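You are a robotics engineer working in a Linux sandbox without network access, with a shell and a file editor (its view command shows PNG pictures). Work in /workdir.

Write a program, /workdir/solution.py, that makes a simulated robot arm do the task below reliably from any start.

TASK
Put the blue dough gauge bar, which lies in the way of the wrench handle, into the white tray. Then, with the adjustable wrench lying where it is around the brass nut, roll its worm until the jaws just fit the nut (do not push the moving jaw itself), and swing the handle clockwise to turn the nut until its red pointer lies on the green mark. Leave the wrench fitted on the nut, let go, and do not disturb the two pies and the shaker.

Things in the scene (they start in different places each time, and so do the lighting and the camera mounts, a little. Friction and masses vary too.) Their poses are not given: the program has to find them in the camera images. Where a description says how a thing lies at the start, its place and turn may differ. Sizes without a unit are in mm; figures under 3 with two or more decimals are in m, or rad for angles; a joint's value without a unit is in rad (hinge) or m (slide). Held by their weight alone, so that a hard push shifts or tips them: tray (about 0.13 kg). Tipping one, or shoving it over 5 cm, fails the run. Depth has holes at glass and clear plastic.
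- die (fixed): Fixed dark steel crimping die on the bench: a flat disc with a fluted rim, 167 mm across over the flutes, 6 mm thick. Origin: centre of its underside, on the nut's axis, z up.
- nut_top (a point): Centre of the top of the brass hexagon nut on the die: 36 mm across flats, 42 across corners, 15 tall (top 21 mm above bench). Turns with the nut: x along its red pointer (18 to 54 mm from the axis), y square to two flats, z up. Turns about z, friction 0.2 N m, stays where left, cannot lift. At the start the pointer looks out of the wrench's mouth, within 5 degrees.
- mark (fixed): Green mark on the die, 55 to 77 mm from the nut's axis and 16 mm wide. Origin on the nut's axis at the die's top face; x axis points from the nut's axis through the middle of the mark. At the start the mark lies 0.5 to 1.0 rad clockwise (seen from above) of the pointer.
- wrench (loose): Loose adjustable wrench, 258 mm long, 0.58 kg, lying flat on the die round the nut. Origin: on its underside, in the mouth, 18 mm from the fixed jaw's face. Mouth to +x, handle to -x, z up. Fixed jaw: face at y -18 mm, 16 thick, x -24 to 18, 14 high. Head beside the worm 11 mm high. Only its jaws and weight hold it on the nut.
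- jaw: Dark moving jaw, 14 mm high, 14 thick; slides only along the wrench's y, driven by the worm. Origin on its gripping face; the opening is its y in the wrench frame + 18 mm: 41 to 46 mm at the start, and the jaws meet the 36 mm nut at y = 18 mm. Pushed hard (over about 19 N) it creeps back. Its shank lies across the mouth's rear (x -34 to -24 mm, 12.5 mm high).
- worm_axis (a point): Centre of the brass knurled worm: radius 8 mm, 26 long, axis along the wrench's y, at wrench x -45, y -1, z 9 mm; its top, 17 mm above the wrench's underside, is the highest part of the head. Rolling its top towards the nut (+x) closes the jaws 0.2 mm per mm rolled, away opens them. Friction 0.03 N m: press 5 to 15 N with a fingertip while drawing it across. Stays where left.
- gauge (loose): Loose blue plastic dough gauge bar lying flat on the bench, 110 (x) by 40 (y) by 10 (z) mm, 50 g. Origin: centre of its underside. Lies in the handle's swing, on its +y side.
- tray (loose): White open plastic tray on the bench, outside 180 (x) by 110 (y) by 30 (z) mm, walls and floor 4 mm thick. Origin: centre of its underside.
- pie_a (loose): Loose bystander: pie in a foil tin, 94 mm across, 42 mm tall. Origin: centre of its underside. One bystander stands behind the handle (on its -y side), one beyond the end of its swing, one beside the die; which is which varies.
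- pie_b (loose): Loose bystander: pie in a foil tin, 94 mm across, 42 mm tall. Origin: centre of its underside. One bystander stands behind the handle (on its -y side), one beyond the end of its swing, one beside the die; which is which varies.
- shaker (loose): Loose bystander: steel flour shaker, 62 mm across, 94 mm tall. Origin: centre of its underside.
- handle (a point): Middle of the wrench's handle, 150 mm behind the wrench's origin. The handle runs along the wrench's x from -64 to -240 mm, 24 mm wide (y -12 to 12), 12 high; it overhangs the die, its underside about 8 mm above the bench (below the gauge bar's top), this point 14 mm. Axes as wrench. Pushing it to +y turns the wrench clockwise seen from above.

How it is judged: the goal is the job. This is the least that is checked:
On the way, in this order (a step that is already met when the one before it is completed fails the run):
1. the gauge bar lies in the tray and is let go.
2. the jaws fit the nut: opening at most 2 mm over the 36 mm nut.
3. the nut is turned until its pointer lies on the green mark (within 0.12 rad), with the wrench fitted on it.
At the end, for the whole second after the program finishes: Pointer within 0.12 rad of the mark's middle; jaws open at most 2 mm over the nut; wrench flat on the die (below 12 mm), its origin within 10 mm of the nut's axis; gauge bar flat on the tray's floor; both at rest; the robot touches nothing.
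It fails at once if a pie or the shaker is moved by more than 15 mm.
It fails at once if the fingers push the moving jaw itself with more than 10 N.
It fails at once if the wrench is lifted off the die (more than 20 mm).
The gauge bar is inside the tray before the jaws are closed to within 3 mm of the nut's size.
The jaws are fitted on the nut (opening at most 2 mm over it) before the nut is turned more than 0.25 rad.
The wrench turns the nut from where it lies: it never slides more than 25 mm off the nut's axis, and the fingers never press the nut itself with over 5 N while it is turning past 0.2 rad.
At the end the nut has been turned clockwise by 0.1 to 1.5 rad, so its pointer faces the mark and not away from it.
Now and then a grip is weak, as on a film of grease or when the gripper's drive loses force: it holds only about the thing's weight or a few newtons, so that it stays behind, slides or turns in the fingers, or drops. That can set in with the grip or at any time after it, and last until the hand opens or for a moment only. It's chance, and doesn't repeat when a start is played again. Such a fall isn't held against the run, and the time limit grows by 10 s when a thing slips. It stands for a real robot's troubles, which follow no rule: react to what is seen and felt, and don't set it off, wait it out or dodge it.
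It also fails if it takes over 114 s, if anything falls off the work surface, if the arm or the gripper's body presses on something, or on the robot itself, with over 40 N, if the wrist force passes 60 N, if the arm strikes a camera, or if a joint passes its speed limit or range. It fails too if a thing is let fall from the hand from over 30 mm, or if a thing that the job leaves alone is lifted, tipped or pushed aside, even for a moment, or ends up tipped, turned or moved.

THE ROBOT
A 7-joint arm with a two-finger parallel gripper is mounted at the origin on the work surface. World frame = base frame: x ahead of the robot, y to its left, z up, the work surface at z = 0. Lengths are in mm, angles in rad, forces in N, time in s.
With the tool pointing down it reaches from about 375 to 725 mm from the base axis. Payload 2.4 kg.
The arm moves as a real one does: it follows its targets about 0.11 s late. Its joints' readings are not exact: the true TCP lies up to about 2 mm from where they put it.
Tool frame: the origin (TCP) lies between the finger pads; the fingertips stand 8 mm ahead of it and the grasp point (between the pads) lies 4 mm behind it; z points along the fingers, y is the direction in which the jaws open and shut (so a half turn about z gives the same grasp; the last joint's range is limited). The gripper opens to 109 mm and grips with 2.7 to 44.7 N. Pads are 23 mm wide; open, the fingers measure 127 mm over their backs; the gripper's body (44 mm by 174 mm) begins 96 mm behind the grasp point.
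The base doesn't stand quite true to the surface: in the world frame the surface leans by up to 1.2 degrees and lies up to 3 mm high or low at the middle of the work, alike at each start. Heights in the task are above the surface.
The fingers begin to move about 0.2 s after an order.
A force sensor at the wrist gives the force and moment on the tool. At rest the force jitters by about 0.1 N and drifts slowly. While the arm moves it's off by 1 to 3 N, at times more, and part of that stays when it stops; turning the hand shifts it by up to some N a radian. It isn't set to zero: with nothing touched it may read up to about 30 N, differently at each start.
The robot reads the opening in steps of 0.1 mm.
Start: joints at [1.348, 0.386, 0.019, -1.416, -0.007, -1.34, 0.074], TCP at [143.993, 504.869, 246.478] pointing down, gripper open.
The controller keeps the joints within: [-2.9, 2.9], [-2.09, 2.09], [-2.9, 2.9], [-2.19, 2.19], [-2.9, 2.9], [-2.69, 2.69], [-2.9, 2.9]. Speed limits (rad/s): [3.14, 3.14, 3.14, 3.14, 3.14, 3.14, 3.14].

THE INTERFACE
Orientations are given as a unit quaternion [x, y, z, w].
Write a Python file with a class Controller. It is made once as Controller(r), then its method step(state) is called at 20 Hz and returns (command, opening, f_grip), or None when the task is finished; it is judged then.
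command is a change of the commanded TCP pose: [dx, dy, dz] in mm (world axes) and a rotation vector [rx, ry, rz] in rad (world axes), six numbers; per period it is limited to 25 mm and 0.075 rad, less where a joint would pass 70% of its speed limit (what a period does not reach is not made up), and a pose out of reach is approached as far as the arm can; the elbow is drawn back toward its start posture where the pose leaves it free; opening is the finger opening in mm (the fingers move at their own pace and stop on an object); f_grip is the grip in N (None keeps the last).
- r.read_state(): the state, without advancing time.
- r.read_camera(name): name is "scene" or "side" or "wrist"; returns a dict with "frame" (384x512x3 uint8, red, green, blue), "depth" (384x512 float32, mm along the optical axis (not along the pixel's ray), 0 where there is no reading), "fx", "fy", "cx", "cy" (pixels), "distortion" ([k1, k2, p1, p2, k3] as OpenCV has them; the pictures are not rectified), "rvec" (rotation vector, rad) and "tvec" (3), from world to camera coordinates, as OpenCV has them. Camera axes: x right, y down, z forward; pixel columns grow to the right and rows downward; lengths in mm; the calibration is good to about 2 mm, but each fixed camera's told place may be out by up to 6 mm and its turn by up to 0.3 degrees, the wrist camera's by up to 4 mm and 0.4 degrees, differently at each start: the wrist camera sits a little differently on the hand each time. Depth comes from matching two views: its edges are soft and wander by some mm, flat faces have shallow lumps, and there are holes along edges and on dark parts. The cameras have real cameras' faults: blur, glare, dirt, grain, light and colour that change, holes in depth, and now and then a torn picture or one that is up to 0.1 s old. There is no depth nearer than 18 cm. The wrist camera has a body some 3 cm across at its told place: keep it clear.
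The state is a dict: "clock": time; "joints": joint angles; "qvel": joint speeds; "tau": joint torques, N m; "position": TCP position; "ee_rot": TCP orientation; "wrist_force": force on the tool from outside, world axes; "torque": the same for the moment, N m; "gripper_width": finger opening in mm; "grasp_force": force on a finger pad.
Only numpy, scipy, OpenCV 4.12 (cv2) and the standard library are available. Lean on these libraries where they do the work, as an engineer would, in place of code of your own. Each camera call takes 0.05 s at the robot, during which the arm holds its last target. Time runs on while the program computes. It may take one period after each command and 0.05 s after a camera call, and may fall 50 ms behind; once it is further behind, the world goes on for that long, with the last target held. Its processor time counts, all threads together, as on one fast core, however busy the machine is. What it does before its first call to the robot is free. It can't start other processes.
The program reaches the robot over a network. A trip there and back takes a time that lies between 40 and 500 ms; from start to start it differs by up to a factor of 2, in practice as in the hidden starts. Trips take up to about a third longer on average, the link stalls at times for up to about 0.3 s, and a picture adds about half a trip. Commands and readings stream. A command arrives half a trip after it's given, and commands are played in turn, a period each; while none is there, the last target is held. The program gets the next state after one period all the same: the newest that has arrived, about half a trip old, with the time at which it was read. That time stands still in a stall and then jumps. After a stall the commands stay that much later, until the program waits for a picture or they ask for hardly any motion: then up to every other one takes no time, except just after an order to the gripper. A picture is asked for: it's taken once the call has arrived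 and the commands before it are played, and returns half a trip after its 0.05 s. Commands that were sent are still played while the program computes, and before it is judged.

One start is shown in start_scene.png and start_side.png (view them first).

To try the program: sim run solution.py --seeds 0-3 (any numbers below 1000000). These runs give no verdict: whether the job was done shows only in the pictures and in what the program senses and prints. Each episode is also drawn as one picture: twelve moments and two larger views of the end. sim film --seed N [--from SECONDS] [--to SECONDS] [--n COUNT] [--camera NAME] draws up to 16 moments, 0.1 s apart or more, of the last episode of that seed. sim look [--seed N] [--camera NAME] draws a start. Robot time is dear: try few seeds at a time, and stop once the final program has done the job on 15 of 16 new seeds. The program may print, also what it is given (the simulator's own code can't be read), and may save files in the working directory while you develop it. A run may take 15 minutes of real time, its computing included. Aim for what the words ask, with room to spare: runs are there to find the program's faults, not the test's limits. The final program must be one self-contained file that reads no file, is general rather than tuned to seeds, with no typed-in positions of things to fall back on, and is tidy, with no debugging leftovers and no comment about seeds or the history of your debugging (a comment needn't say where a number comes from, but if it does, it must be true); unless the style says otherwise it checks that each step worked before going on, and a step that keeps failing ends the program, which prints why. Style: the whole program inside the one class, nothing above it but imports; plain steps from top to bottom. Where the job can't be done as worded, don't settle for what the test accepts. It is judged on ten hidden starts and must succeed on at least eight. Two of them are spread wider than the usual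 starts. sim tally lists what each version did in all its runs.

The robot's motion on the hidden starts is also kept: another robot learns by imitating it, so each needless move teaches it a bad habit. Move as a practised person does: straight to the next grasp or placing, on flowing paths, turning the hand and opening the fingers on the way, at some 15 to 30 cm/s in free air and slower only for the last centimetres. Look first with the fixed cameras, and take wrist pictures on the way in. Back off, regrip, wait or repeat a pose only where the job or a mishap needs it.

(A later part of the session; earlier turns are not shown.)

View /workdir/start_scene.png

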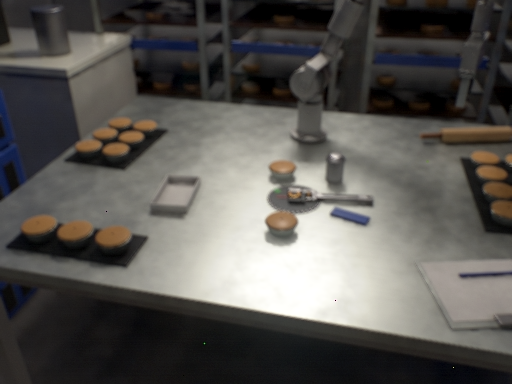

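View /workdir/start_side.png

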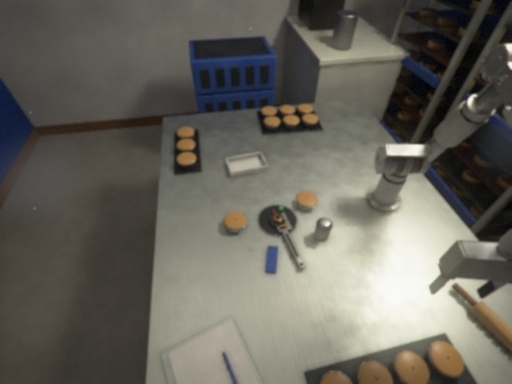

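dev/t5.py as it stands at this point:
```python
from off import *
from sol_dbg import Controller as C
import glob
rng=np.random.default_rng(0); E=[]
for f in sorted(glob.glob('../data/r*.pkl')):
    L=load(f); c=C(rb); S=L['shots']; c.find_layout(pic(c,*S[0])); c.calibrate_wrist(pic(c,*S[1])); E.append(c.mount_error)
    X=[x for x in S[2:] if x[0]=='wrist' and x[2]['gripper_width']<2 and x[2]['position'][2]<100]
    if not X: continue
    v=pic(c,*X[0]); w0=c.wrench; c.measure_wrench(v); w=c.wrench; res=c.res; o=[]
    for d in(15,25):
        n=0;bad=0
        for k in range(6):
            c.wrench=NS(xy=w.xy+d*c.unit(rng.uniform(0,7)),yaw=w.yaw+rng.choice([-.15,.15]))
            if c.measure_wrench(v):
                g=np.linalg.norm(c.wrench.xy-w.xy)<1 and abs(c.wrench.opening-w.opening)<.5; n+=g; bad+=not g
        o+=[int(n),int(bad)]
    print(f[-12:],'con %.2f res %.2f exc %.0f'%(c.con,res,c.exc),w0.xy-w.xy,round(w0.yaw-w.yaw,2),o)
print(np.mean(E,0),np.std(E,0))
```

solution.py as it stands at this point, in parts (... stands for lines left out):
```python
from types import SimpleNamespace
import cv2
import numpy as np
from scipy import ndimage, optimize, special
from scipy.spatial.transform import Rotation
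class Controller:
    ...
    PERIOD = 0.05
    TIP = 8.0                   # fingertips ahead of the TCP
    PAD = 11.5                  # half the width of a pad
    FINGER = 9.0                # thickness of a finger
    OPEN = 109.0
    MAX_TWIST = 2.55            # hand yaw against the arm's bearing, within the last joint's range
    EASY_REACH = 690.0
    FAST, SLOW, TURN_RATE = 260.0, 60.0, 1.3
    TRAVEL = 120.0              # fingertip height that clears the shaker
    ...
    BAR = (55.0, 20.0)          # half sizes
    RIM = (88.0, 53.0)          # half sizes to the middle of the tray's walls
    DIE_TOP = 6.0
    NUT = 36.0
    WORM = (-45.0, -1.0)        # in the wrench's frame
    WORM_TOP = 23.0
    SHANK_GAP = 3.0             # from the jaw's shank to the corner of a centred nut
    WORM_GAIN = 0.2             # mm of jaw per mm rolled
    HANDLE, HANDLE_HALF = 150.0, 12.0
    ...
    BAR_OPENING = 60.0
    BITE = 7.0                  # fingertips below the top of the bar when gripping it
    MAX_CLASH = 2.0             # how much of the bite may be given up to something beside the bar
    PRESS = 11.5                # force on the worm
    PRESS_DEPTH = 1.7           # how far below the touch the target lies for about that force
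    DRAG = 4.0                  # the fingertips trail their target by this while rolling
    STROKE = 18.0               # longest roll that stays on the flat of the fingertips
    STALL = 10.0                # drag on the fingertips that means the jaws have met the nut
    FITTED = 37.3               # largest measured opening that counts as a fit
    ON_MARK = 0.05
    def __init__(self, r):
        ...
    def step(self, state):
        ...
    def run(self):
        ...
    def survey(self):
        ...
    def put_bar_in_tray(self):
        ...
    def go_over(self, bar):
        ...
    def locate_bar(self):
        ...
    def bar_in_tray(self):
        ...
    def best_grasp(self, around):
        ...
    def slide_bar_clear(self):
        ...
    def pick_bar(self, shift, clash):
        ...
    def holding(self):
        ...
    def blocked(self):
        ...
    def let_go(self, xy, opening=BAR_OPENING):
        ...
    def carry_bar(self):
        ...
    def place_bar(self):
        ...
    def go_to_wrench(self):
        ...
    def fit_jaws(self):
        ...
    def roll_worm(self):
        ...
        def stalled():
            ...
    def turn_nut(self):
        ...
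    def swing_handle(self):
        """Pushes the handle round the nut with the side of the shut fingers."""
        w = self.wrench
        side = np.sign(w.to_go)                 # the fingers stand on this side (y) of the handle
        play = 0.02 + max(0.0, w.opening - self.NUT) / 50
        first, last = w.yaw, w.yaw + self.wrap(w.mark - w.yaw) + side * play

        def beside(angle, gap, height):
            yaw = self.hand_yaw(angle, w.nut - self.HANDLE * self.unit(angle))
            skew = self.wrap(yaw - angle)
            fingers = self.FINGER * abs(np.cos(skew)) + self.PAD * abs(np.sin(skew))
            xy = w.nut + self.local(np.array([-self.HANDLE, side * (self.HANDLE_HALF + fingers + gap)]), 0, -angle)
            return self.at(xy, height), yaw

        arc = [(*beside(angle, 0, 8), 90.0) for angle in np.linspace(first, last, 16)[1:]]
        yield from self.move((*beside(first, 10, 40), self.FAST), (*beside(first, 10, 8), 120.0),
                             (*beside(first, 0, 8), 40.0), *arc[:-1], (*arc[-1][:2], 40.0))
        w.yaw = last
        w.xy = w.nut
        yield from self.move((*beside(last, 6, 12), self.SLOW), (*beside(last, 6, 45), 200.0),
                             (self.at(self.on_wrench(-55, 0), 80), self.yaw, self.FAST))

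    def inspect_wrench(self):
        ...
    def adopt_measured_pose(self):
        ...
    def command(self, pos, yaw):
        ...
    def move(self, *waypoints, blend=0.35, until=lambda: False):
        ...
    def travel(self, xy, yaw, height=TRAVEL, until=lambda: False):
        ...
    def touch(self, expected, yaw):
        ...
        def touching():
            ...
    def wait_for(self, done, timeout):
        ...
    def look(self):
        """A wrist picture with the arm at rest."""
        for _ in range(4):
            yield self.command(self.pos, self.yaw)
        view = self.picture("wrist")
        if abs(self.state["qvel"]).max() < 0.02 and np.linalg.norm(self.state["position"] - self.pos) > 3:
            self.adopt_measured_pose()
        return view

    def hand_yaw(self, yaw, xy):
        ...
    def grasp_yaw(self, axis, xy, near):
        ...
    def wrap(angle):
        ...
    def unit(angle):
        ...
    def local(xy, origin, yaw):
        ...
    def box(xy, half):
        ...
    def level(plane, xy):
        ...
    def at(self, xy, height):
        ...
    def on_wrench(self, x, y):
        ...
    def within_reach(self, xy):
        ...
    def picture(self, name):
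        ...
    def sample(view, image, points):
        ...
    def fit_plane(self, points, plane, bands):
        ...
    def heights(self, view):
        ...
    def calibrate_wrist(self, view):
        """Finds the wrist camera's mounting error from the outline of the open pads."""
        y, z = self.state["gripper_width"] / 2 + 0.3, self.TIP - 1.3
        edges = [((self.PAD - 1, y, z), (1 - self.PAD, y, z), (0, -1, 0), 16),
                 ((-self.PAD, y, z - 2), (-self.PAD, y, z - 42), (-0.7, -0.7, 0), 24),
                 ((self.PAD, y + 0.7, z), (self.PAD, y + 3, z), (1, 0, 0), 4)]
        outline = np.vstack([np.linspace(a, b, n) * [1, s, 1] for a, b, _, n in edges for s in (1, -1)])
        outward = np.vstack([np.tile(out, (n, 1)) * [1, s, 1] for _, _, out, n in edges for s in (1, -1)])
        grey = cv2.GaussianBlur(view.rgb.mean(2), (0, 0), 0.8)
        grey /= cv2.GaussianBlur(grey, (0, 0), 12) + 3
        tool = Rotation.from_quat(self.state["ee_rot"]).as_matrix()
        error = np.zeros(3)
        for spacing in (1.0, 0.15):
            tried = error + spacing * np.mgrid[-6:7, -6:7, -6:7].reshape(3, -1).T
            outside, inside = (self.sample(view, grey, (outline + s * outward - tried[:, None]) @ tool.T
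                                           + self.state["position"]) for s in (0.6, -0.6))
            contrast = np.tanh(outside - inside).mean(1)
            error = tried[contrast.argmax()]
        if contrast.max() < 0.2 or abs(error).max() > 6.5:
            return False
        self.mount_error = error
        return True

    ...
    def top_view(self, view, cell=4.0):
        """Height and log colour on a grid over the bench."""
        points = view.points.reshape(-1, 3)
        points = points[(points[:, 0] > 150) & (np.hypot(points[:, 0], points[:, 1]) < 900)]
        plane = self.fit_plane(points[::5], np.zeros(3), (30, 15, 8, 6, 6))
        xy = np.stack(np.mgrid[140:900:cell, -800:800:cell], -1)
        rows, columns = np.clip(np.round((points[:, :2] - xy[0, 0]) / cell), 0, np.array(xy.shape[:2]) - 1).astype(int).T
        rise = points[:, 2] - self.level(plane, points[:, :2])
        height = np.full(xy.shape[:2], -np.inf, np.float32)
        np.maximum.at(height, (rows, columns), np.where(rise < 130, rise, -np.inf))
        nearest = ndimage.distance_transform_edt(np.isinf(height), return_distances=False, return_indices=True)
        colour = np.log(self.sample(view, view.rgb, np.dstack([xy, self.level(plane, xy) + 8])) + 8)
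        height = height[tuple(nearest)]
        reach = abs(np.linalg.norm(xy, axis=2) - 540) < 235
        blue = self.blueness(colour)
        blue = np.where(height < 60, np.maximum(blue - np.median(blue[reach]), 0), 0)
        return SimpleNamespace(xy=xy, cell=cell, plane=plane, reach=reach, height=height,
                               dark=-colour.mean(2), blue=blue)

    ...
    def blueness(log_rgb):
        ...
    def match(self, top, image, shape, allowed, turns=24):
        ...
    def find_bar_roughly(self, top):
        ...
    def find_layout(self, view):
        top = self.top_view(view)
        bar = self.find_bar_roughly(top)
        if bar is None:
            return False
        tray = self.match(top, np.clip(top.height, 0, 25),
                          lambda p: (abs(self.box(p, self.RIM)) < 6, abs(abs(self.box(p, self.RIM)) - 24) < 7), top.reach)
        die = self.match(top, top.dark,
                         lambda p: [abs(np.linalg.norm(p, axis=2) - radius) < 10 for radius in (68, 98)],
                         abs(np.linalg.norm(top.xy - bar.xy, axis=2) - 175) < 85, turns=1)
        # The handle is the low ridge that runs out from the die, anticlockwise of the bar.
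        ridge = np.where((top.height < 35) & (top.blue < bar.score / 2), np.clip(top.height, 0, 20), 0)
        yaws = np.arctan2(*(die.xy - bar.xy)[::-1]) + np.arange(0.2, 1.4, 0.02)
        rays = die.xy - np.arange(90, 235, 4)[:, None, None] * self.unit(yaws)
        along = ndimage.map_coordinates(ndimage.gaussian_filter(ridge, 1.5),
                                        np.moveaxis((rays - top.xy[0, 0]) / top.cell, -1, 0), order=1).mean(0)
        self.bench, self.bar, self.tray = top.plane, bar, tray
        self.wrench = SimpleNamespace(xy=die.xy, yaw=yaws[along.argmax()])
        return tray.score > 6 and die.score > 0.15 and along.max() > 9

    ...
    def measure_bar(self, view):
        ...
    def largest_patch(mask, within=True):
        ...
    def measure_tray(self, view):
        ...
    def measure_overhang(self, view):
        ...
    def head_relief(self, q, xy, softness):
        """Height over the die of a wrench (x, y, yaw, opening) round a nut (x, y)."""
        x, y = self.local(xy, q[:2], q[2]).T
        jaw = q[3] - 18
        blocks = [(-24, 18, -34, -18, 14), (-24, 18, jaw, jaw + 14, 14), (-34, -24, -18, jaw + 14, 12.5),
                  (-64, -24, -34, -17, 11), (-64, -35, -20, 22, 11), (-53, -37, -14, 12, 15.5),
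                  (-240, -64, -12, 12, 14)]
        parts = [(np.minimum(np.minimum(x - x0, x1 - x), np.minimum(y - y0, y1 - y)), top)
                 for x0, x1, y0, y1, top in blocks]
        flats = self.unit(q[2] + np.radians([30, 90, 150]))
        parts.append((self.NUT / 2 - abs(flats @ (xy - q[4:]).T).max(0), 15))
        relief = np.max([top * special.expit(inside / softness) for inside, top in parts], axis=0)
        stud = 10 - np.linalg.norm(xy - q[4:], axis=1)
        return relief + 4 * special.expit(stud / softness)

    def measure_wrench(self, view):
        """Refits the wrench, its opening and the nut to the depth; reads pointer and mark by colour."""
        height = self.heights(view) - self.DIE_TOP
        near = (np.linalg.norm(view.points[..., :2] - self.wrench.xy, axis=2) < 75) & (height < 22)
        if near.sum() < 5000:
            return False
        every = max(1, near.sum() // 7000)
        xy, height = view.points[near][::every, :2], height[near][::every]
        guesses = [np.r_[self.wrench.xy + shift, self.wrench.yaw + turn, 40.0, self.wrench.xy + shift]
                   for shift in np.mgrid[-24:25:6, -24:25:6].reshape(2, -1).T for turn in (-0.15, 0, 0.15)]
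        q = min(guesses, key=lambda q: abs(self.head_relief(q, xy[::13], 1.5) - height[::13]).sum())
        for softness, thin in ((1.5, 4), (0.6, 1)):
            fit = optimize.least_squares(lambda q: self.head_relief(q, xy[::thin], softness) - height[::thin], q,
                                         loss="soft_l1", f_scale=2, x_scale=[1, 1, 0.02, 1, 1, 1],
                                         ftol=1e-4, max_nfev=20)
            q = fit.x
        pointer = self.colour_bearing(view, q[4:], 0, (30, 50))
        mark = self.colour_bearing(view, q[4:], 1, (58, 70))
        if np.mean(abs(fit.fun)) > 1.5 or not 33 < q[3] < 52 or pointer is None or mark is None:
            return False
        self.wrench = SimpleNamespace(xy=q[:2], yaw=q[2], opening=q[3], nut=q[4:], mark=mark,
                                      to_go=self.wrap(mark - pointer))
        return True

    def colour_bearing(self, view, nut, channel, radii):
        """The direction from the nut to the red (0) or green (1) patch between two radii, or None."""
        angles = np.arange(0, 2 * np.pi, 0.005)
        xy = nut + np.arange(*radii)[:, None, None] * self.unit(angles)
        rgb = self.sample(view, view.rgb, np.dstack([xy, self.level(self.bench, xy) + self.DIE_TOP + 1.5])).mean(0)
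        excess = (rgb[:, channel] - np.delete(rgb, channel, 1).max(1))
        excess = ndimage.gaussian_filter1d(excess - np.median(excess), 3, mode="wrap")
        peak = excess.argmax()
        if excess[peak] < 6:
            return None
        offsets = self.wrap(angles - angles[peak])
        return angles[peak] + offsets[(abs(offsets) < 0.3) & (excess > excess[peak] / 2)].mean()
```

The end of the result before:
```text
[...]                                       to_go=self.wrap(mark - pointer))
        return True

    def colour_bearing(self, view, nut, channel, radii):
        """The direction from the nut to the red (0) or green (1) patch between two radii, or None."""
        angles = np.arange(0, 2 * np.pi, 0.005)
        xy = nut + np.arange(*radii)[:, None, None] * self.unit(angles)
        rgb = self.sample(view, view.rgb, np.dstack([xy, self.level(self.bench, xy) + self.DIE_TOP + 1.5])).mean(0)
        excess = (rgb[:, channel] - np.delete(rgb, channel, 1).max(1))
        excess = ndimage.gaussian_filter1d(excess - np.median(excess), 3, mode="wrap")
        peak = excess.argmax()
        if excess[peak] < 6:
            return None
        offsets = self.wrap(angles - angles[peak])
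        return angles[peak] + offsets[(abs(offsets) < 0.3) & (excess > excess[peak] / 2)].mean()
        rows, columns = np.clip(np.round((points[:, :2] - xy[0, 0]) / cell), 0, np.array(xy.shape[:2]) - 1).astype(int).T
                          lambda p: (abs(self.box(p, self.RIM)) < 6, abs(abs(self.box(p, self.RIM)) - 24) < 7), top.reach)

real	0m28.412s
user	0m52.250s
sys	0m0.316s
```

```bash
cd /workdir; python3 - <<'E'
s=open('solution.py').read()
def rep(a,b):
    global s
    assert s.count(a)==1,a
    s=s.replace(a,b)
rep("< 75) & (height < 22)","< 75) & (height > -3) & (height < 22)")
rep('''        rows, columns = np.clip(np.round((points[:, :2] - xy[0, 0]) / cell), 0, np.array(xy.shape[:2]) - 1).astype(int).T
''','''        cells = np.round((points[:, :2] - xy[0, 0]) / cell).astype(int)
        rows, columns = np.clip(cells, 0, np.array(xy.shape[:2]) - 1).T
''')
rep("- 24) < 7), top.reach)","- 24) < 7),\n                          top.reach)")
rep('"""Height and log colour on a grid over the bench."""','"""Height, darkness and blueness on a grid over the bench."""')
rep("excess = (rgb[:, channel] - np.delete(rgb, channel, 1).max(1))","excess = rgb[:, channel] - np.delete(rgb, channel, 1).max(1)")
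rep('''        """A wrist picture with the arm at rest."""''','''        """A wrist picture with the arm at rest. If the arm fell short of its target, it goes on from there."""''')
rep('''        w.yaw = last
        w.xy = w.nut
''','''        w.xy, w.yaw = w.nut, last
''')
rep('''        y, z = self.state["gripper_width"] / 2''','''        # Edges of a pad in the tool frame, as they look: (from, to, outward direction, samples).
        y, z = self.state["gripper_width"] / 2''')
rep('''        blocks = [(-24''','''        # Fixed jaw, moving jaw, its shank, the head in two parts, worm, handle: (x0, x1, y0, y1, top).
        blocks = [(-24''')
open('solution.py','w').write(s)
open('dev/sol_dbg.py','w').write(s.replace("        if contrast.max() < 0.2","        self.con=contrast.max()\n        if contrast.max() < 0.2").replace("        pointer = self.colour","        self.res=np.mean(abs(fit.fun))\n        pointer = self.colour").replace("        if excess[peak] < 6","        self.exc=min(getattr(self,'exc',999),excess[peak])\n        if excess[peak] < 6"))
E
(cd dev; python3 t5.py | cut -c1-90); sim run solution.py --seeds 100-103
```

```text
25743052.pkl con 0.57 res 0.86 exc 99 [5.62 0.6 ] 0.02 [6, 0, 6, 0]
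26598952.pkl con 0.53 res 0.88 exc 37 [-0.01  3.15] 0.0 [6, 0, 6, 0]
29188985.pkl con 0.69 res 0.89 exc 55 [2.75 9.03] 0.04 [6, 0, 6, 0]
29269017.pkl con 0.55 res 0.89 exc 53 [2.37 1.65] 0.02 [6, 0, 6, 0]
41914272.pkl con 0.68 res 0.91 exc 44 [ 6.06 11.74] 0.04 [6, 0, 6, 0]
45631902.pkl con 0.53 res 0.85 exc 77 [ 2.09 11.75] 0.02 [6, 0, 6, 0]
46910987.pkl con 0.71 res 0.86 exc 36 [-0.3   3.52] 0.01 [6, 0, 6, 0]
48406856.pkl con 0.41 res 0.88 exc 101 [-2.18 -4.02] 0.0 [6, 0, 6, 0]
50712741.pkl con 0.68 res 0.88 exc 104 [9.44 4.44] 0.03 [6, 0, 6, 0]
55377982.pkl con 0.41 res 0.89 exc 48 [12.68  9.92] 0.03 [6, 0, 6, 0]
60706080.pkl con 0.44 res 0.89 exc 37 [4.14 8.27] 0.02 [6, 0, 6, 0]
66888093.pkl con 0.37 res 0.87 exc 107 [0.74 6.89] 0.02 [6, 0, 6, 0]
78058975.pkl con 0.54 res 0.88 exc 74 [1.68 5.4 ] 0.01 [6, 0, 6, 0]
79701147.pkl con 0.53 res 0.85 exc 99 [1.74 7.11] 0.02 [6, 0, 6, 0]
92813787.pkl con 0.66 res 0.92 exc 30 [5.55 6.08] 0.04 [6, 0, 6, 0]
[ 1.34 -0.27  0.73] [1.57 1.44 1.65]
seed 100: ran (32.37 s, 0.66 s of it while the program computed)
  peaks (forces smoothed over 0.04 s; joint_speed as a share of its limit): {'wrist_N': 12.62, 'joint_speed': 0.43}
  printed:
    Done: jaws 36.3 mm, pointer +0.008 rad from the mark.
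seed 101: ran (31.48 s, 0.66 s of it while the program computed)
  peaks (forces smoothed over 0.04 s; joint_speed as a share of its limit): {'wrist_N': 17.39, 'joint_speed': 0.43}
  printed:
    Done: jaws 36.4 mm, pointer +0.008 rad from the mark.
seed 102: ran (28.15 s, 0.64 s of it while the program computed)
  peaks (forces smoothed over 0.04 s; joint_speed as a share of its limit): {'wrist_N': 22.85, 'joint_speed': 0.43}
  printed:
    Done: jaws 36.4 mm, pointer -0.025 rad from the mark.
seed 103: ran (28.08 s, 0.64 s of it while the program computed)
  peaks (forces smoothed over 0.04 s; joint_speed as a share of its limit): {'wrist_N': 21.21, 'joint_speed': 0.46}
  printed:
    Done: jaws 36.0 mm, pointer +0.002 rad from the mark.
seed 100 drawn, picture: /workdir/pics/film_44_100.png
seed 101 drawn, picture: /workdir/pics/film_44_101.png
seed 102 drawn, picture: /workdir/pics/film_44_102.png
seed 103 drawn, picture: /workdir/pics/film_44_103.png
4 run
```

```bash
cd /workdir; sim run solution.py --seeds 104-109 | grep -v drawn
```

```text
seed 104: ran (28.88 s, 0.66 s of it while the program computed)
  peaks (forces smoothed over 0.04 s; joint_speed as a share of its limit): {'wrist_N': 17.51, 'joint_speed': 0.45}
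  printed:
    Done: jaws 35.6 mm, pointer +0.015 rad from the mark.
seed 105: ran (29.3 s, 0.65 s of it while the program computed)
  peaks (forces smoothed over 0.04 s; joint_speed as a share of its limit): {'wrist_N': 16.01, 'joint_speed': 0.45}
  printed:
    Done: jaws 36.0 mm, pointer +0.003 rad from the mark.
seed 106: ran (30.38 s, 0.6 s of it while the program computed)
  peaks (forces smoothed over 0.04 s; joint_speed as a share of its limit): {'wrist_N': 12.72, 'joint_speed': 0.49}
  printed:
    Done: jaws 36.6 mm, pointer +0.010 rad from the mark.
seed 107: ran (29.58 s, 0.66 s of it while the program computed)
  peaks (forces smoothed over 0.04 s; joint_speed as a share of its limit): {'wrist_N': 18.91, 'joint_speed': 0.49}
  printed:
    Done: jaws 36.8 mm, pointer -0.018 rad from the mark.
seed 108: ran (30.03 s, 0.66 s of it while the program computed)
  peaks (forces smoothed over 0.04 s; joint_speed as a share of its limit): {'wrist_N': 20.2, 'joint_speed': 0.45}
  printed:
    Done: jaws 35.9 mm, pointer +0.022 rad from the mark.
seed 109: ran (30.06 s, 0.67 s of it while the program computed)
  peaks (forces smoothed over 0.04 s; joint_speed as a share of its limit): {'wrist_N': 18.66, 'joint_speed': 0.42}
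  printed:
    Done: jaws 36.2 mm, pointer +0.010 rad from the mark.
6 run
```

```bash
cd /workdir; sim run solution.py --seeds 110-115 | grep -v drawn; python3 - <<'E'
import cv2,glob,numpy as np
L=[]
for s in range(100,116):
    f=sorted(glob.glob(f'pics/film_*_{s}.png'))[-1]; im=cv2.imread(f)[675:]
    w=(255*(im[:,:600]/255.)**.6).astype('u1')
    L.append(np.hstack([cv2.resize(w[:330,150:480],(300,300)),cv2.resize((255*(im[130:370,760:1040]/255.)**.7).astype('u1'),(350,300))]))
L+= [L[0]*0]*2
cv2.imwrite('pics/a.png',np.vstack([np.hstack(L[i:i+3]) for i in range(0,18,3)]))
E
sim tally | tail -8
```

View /workdir/pics/a.png

```text
seed 110: ran (37.48 s, 0.78 s of it while the program computed)
  peaks (forces smoothed over 0.04 s; joint_speed as a share of its limit): {'wrist_N': 24.05, 'joint_speed': 0.35}
  printed:
    Done: jaws 36.6 mm, pointer -0.010 rad from the mark.
seed 111: ran (28.74 s, 0.64 s of it while the program computed)
  peaks (forces smoothed over 0.04 s; joint_speed as a share of its limit): {'wrist_N': 21.1, 'joint_speed': 0.36}
  printed:
    Done: jaws 36.5 mm, pointer -0.008 rad from the mark.
seed 112: ran (27.78 s, 0.65 s of it while the program computed)
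  peaks (forces smoothed over 0.04 s; joint_speed as a share of its limit): {'wrist_N': 16.56, 'joint_speed': 0.42}
  printed:
    Done: jaws 36.3 mm, pointer -0.015 rad from the mark.
seed 113: ran (31.17 s, 0.65 s of it while the program computed)
  peaks (forces smoothed over 0.04 s; joint_speed as a share of its limit): {'wrist_N': 16.41, 'joint_speed': 0.39}
  printed:
    Done: jaws 37.1 mm, pointer -0.020 rad from the mark.
seed 114: ran (32.45 s, 0.62 s of it while the program computed)
  peaks (forces smoothed over 0.04 s; joint_speed as a share of its limit): {'wrist_N': 14.88, 'joint_speed': 0.42}
  printed:
    Done: jaws 36.6 mm, pointer -0.005 rad from the mark.
seed 115: ran (29.67 s, 0.69 s of it while the program computed)
  peaks (forces smoothed over 0.04 s; joint_speed as a share of its limit): {'wrist_N': 18.9, 'joint_speed': 0.35}
  printed:
    Done: jaws 36.5 mm, pointer +0.008 rad from the mark.
6 run
version 8, dev/x.py: 1 runs, on seeds 7; peak wrist force 15 N, highest fall 0 mm, largest shift of a thing to be left alone 0 mm
version 9, dev/x.py: 1 runs, on seeds 8; peak wrist force 29 N, highest fall 57 mm, largest shift of a thing to be left alone 0 mm
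version 10, dev/x.py: 1 runs, on seeds 9; peak wrist force 22 N, highest fall 73 mm, largest shift of a thing to be left alone 0 mm
version 11, dev/x.py: 1 runs, on seeds 10; peak wrist force 5 N, highest fall 85 mm, largest shift of a thing to be left alone 0 mm
version 12, dev/x.py: 1 runs, on seeds 8; peak wrist force 16 N, highest fall 57 mm, largest shift of a thing to be left alone 0 mm
version 13, dev/x.py: 1 runs, on seeds 10; peak wrist force 16 N, highest fall 82 mm, largest shift of a thing to be left alone 0 mm
version 14, dev/x.py: 4 runs, on seeds 11-14; peak wrist force 18 N, highest fall 79 mm, largest shift of a thing to be left alone 2 mm
version 15, solution.py as it stands: 16 runs, on seeds 100-115; peak wrist force 24 N, highest fall 0 mm, largest shift of a thing to be left alone 0 mm
```

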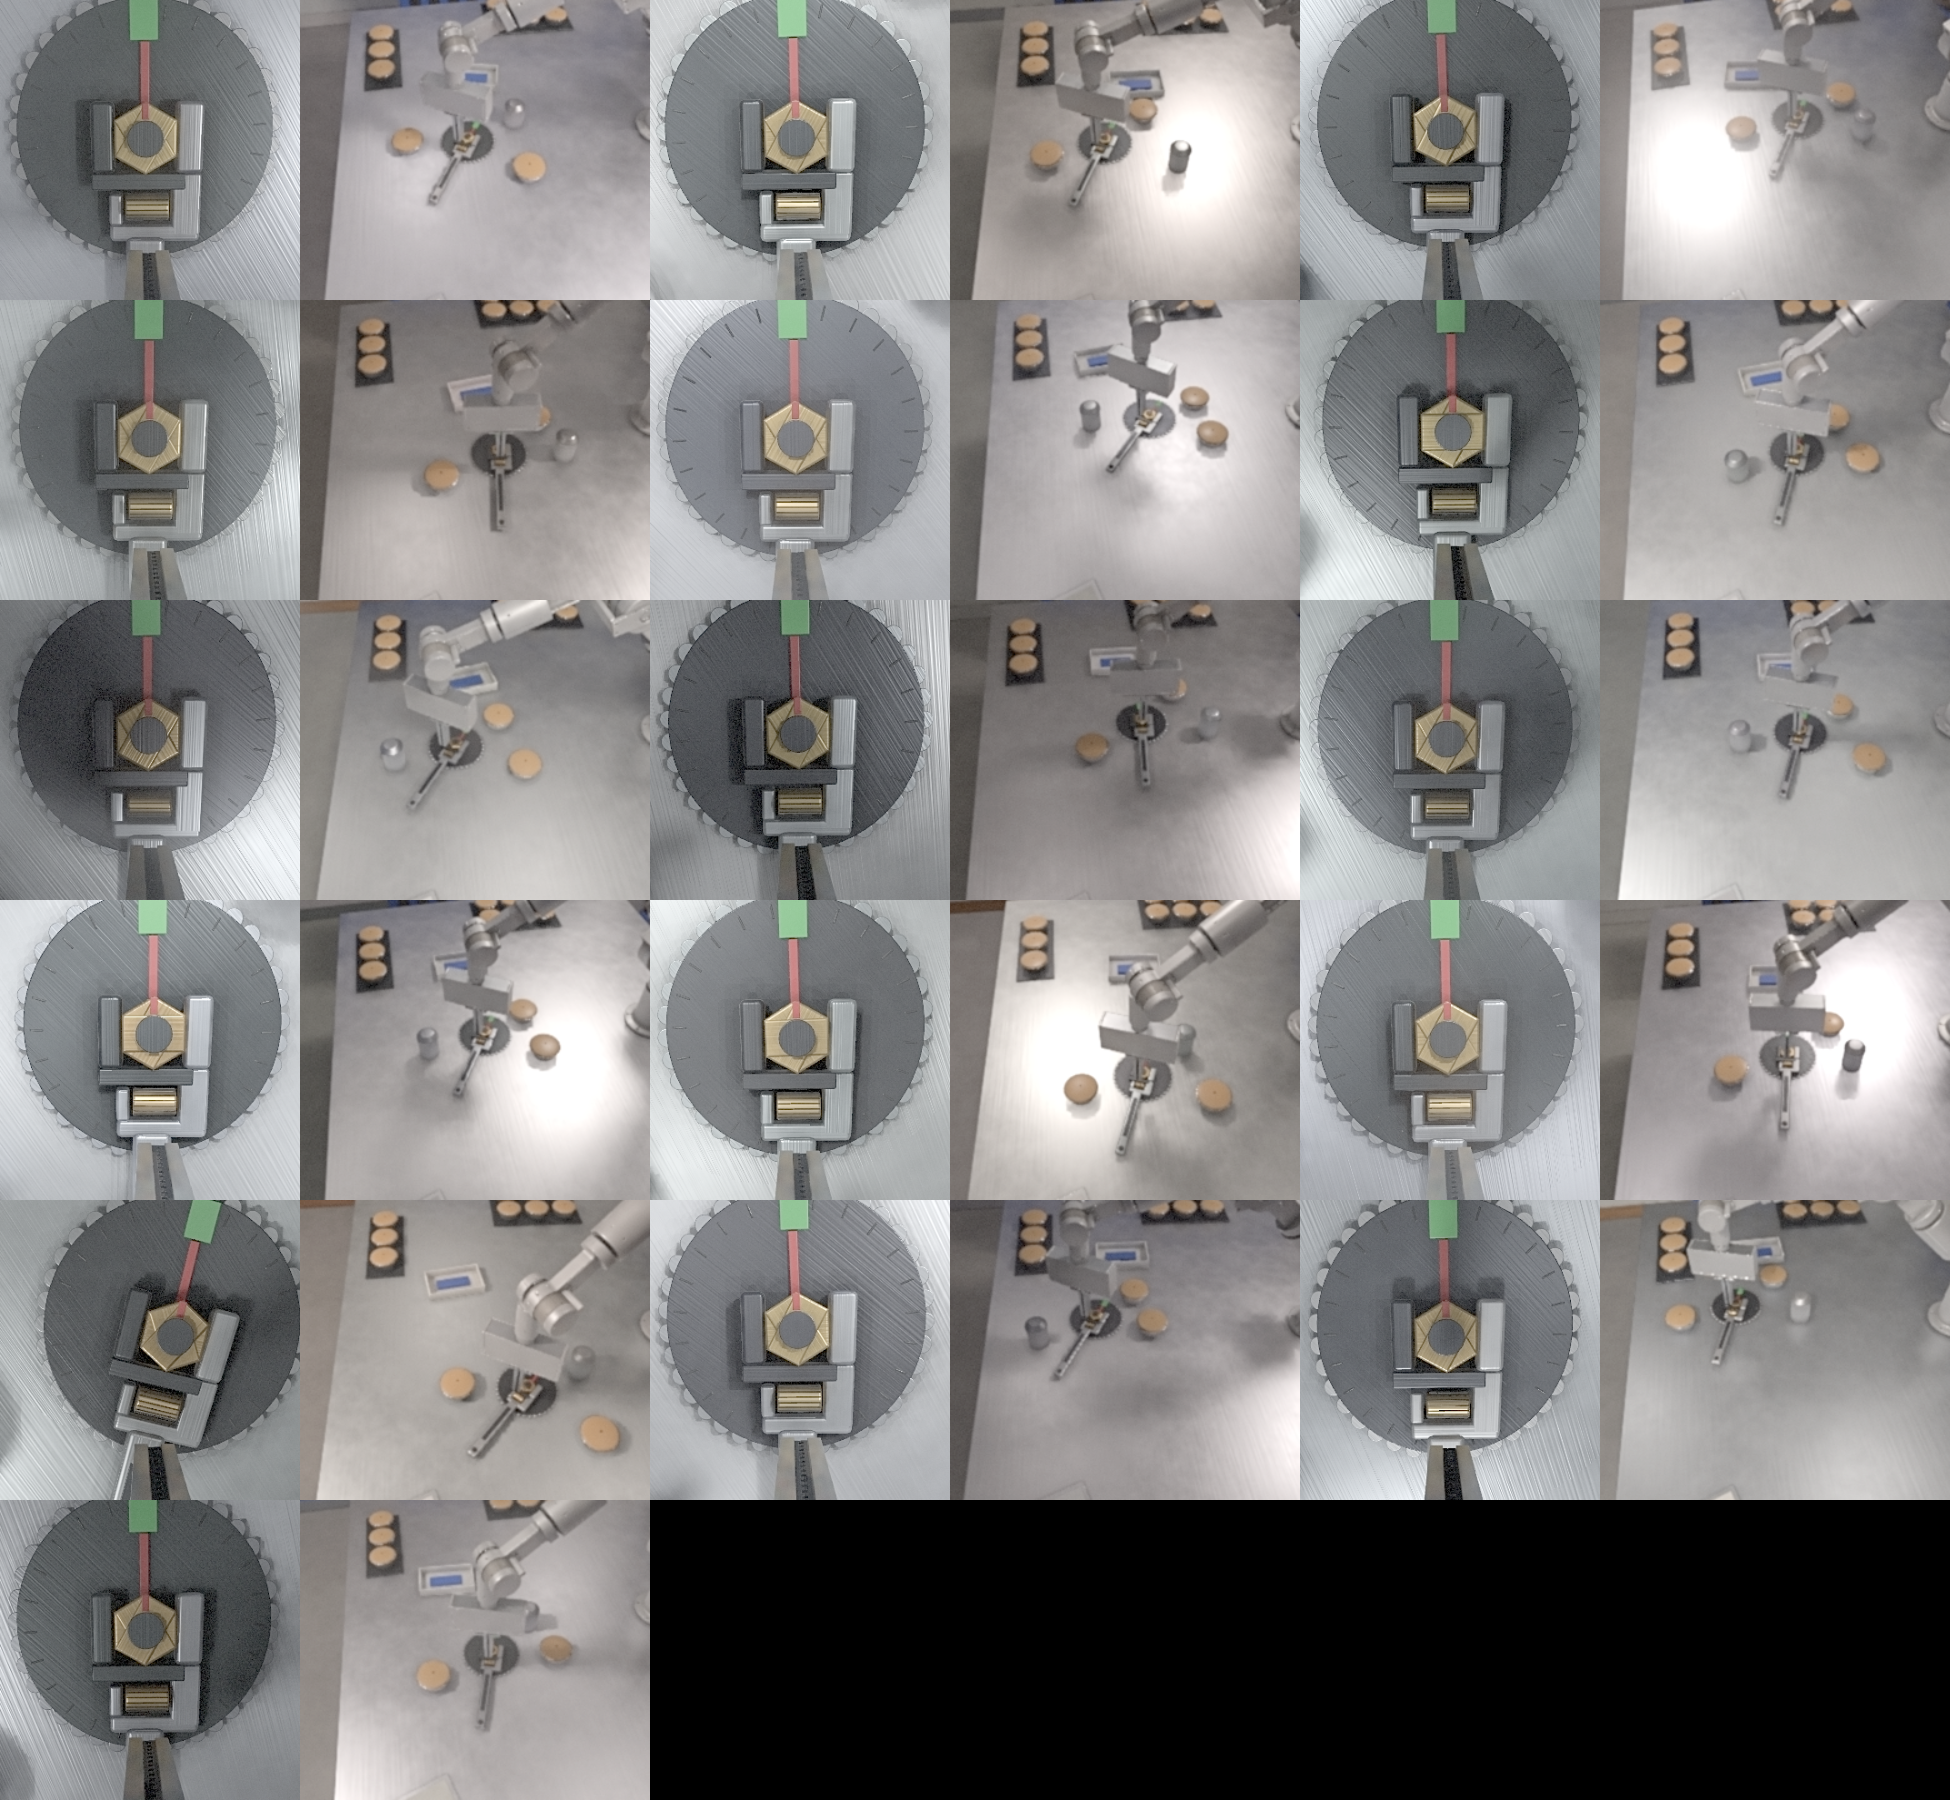

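```bash
cd /workdir; sim film --seed 110 --from 14 --to 37 --n 16 --camera wrist | tee /tmp/f; cp $(awk '{print $2}' /tmp/f | tail -1) pics/b.png; grep -nE "seed|open\(|pickle|debug" solution.py; wc -l solution.py
```

View /workdir/pics/b.png

```text
picture: /workdir/pics/part_1_110.png
573:        seed = self.largest_patch(blue > max(0.1, 0.4 * np.percentile(blue, 99)))
574:        points = view.points[seed & np.isfinite(height)]
580:        for patch in (seed, self.largest_patch(on_face, seed)):
678 solution.py
```

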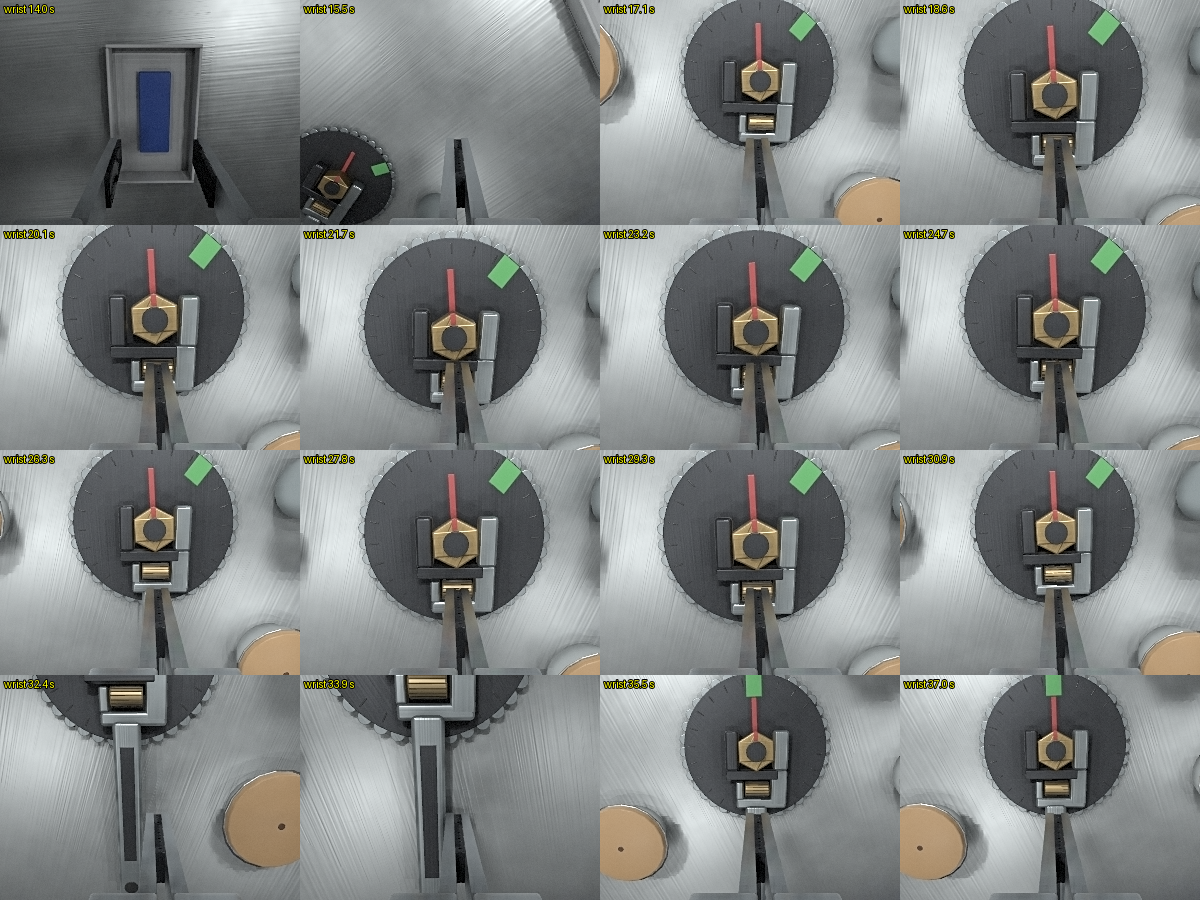

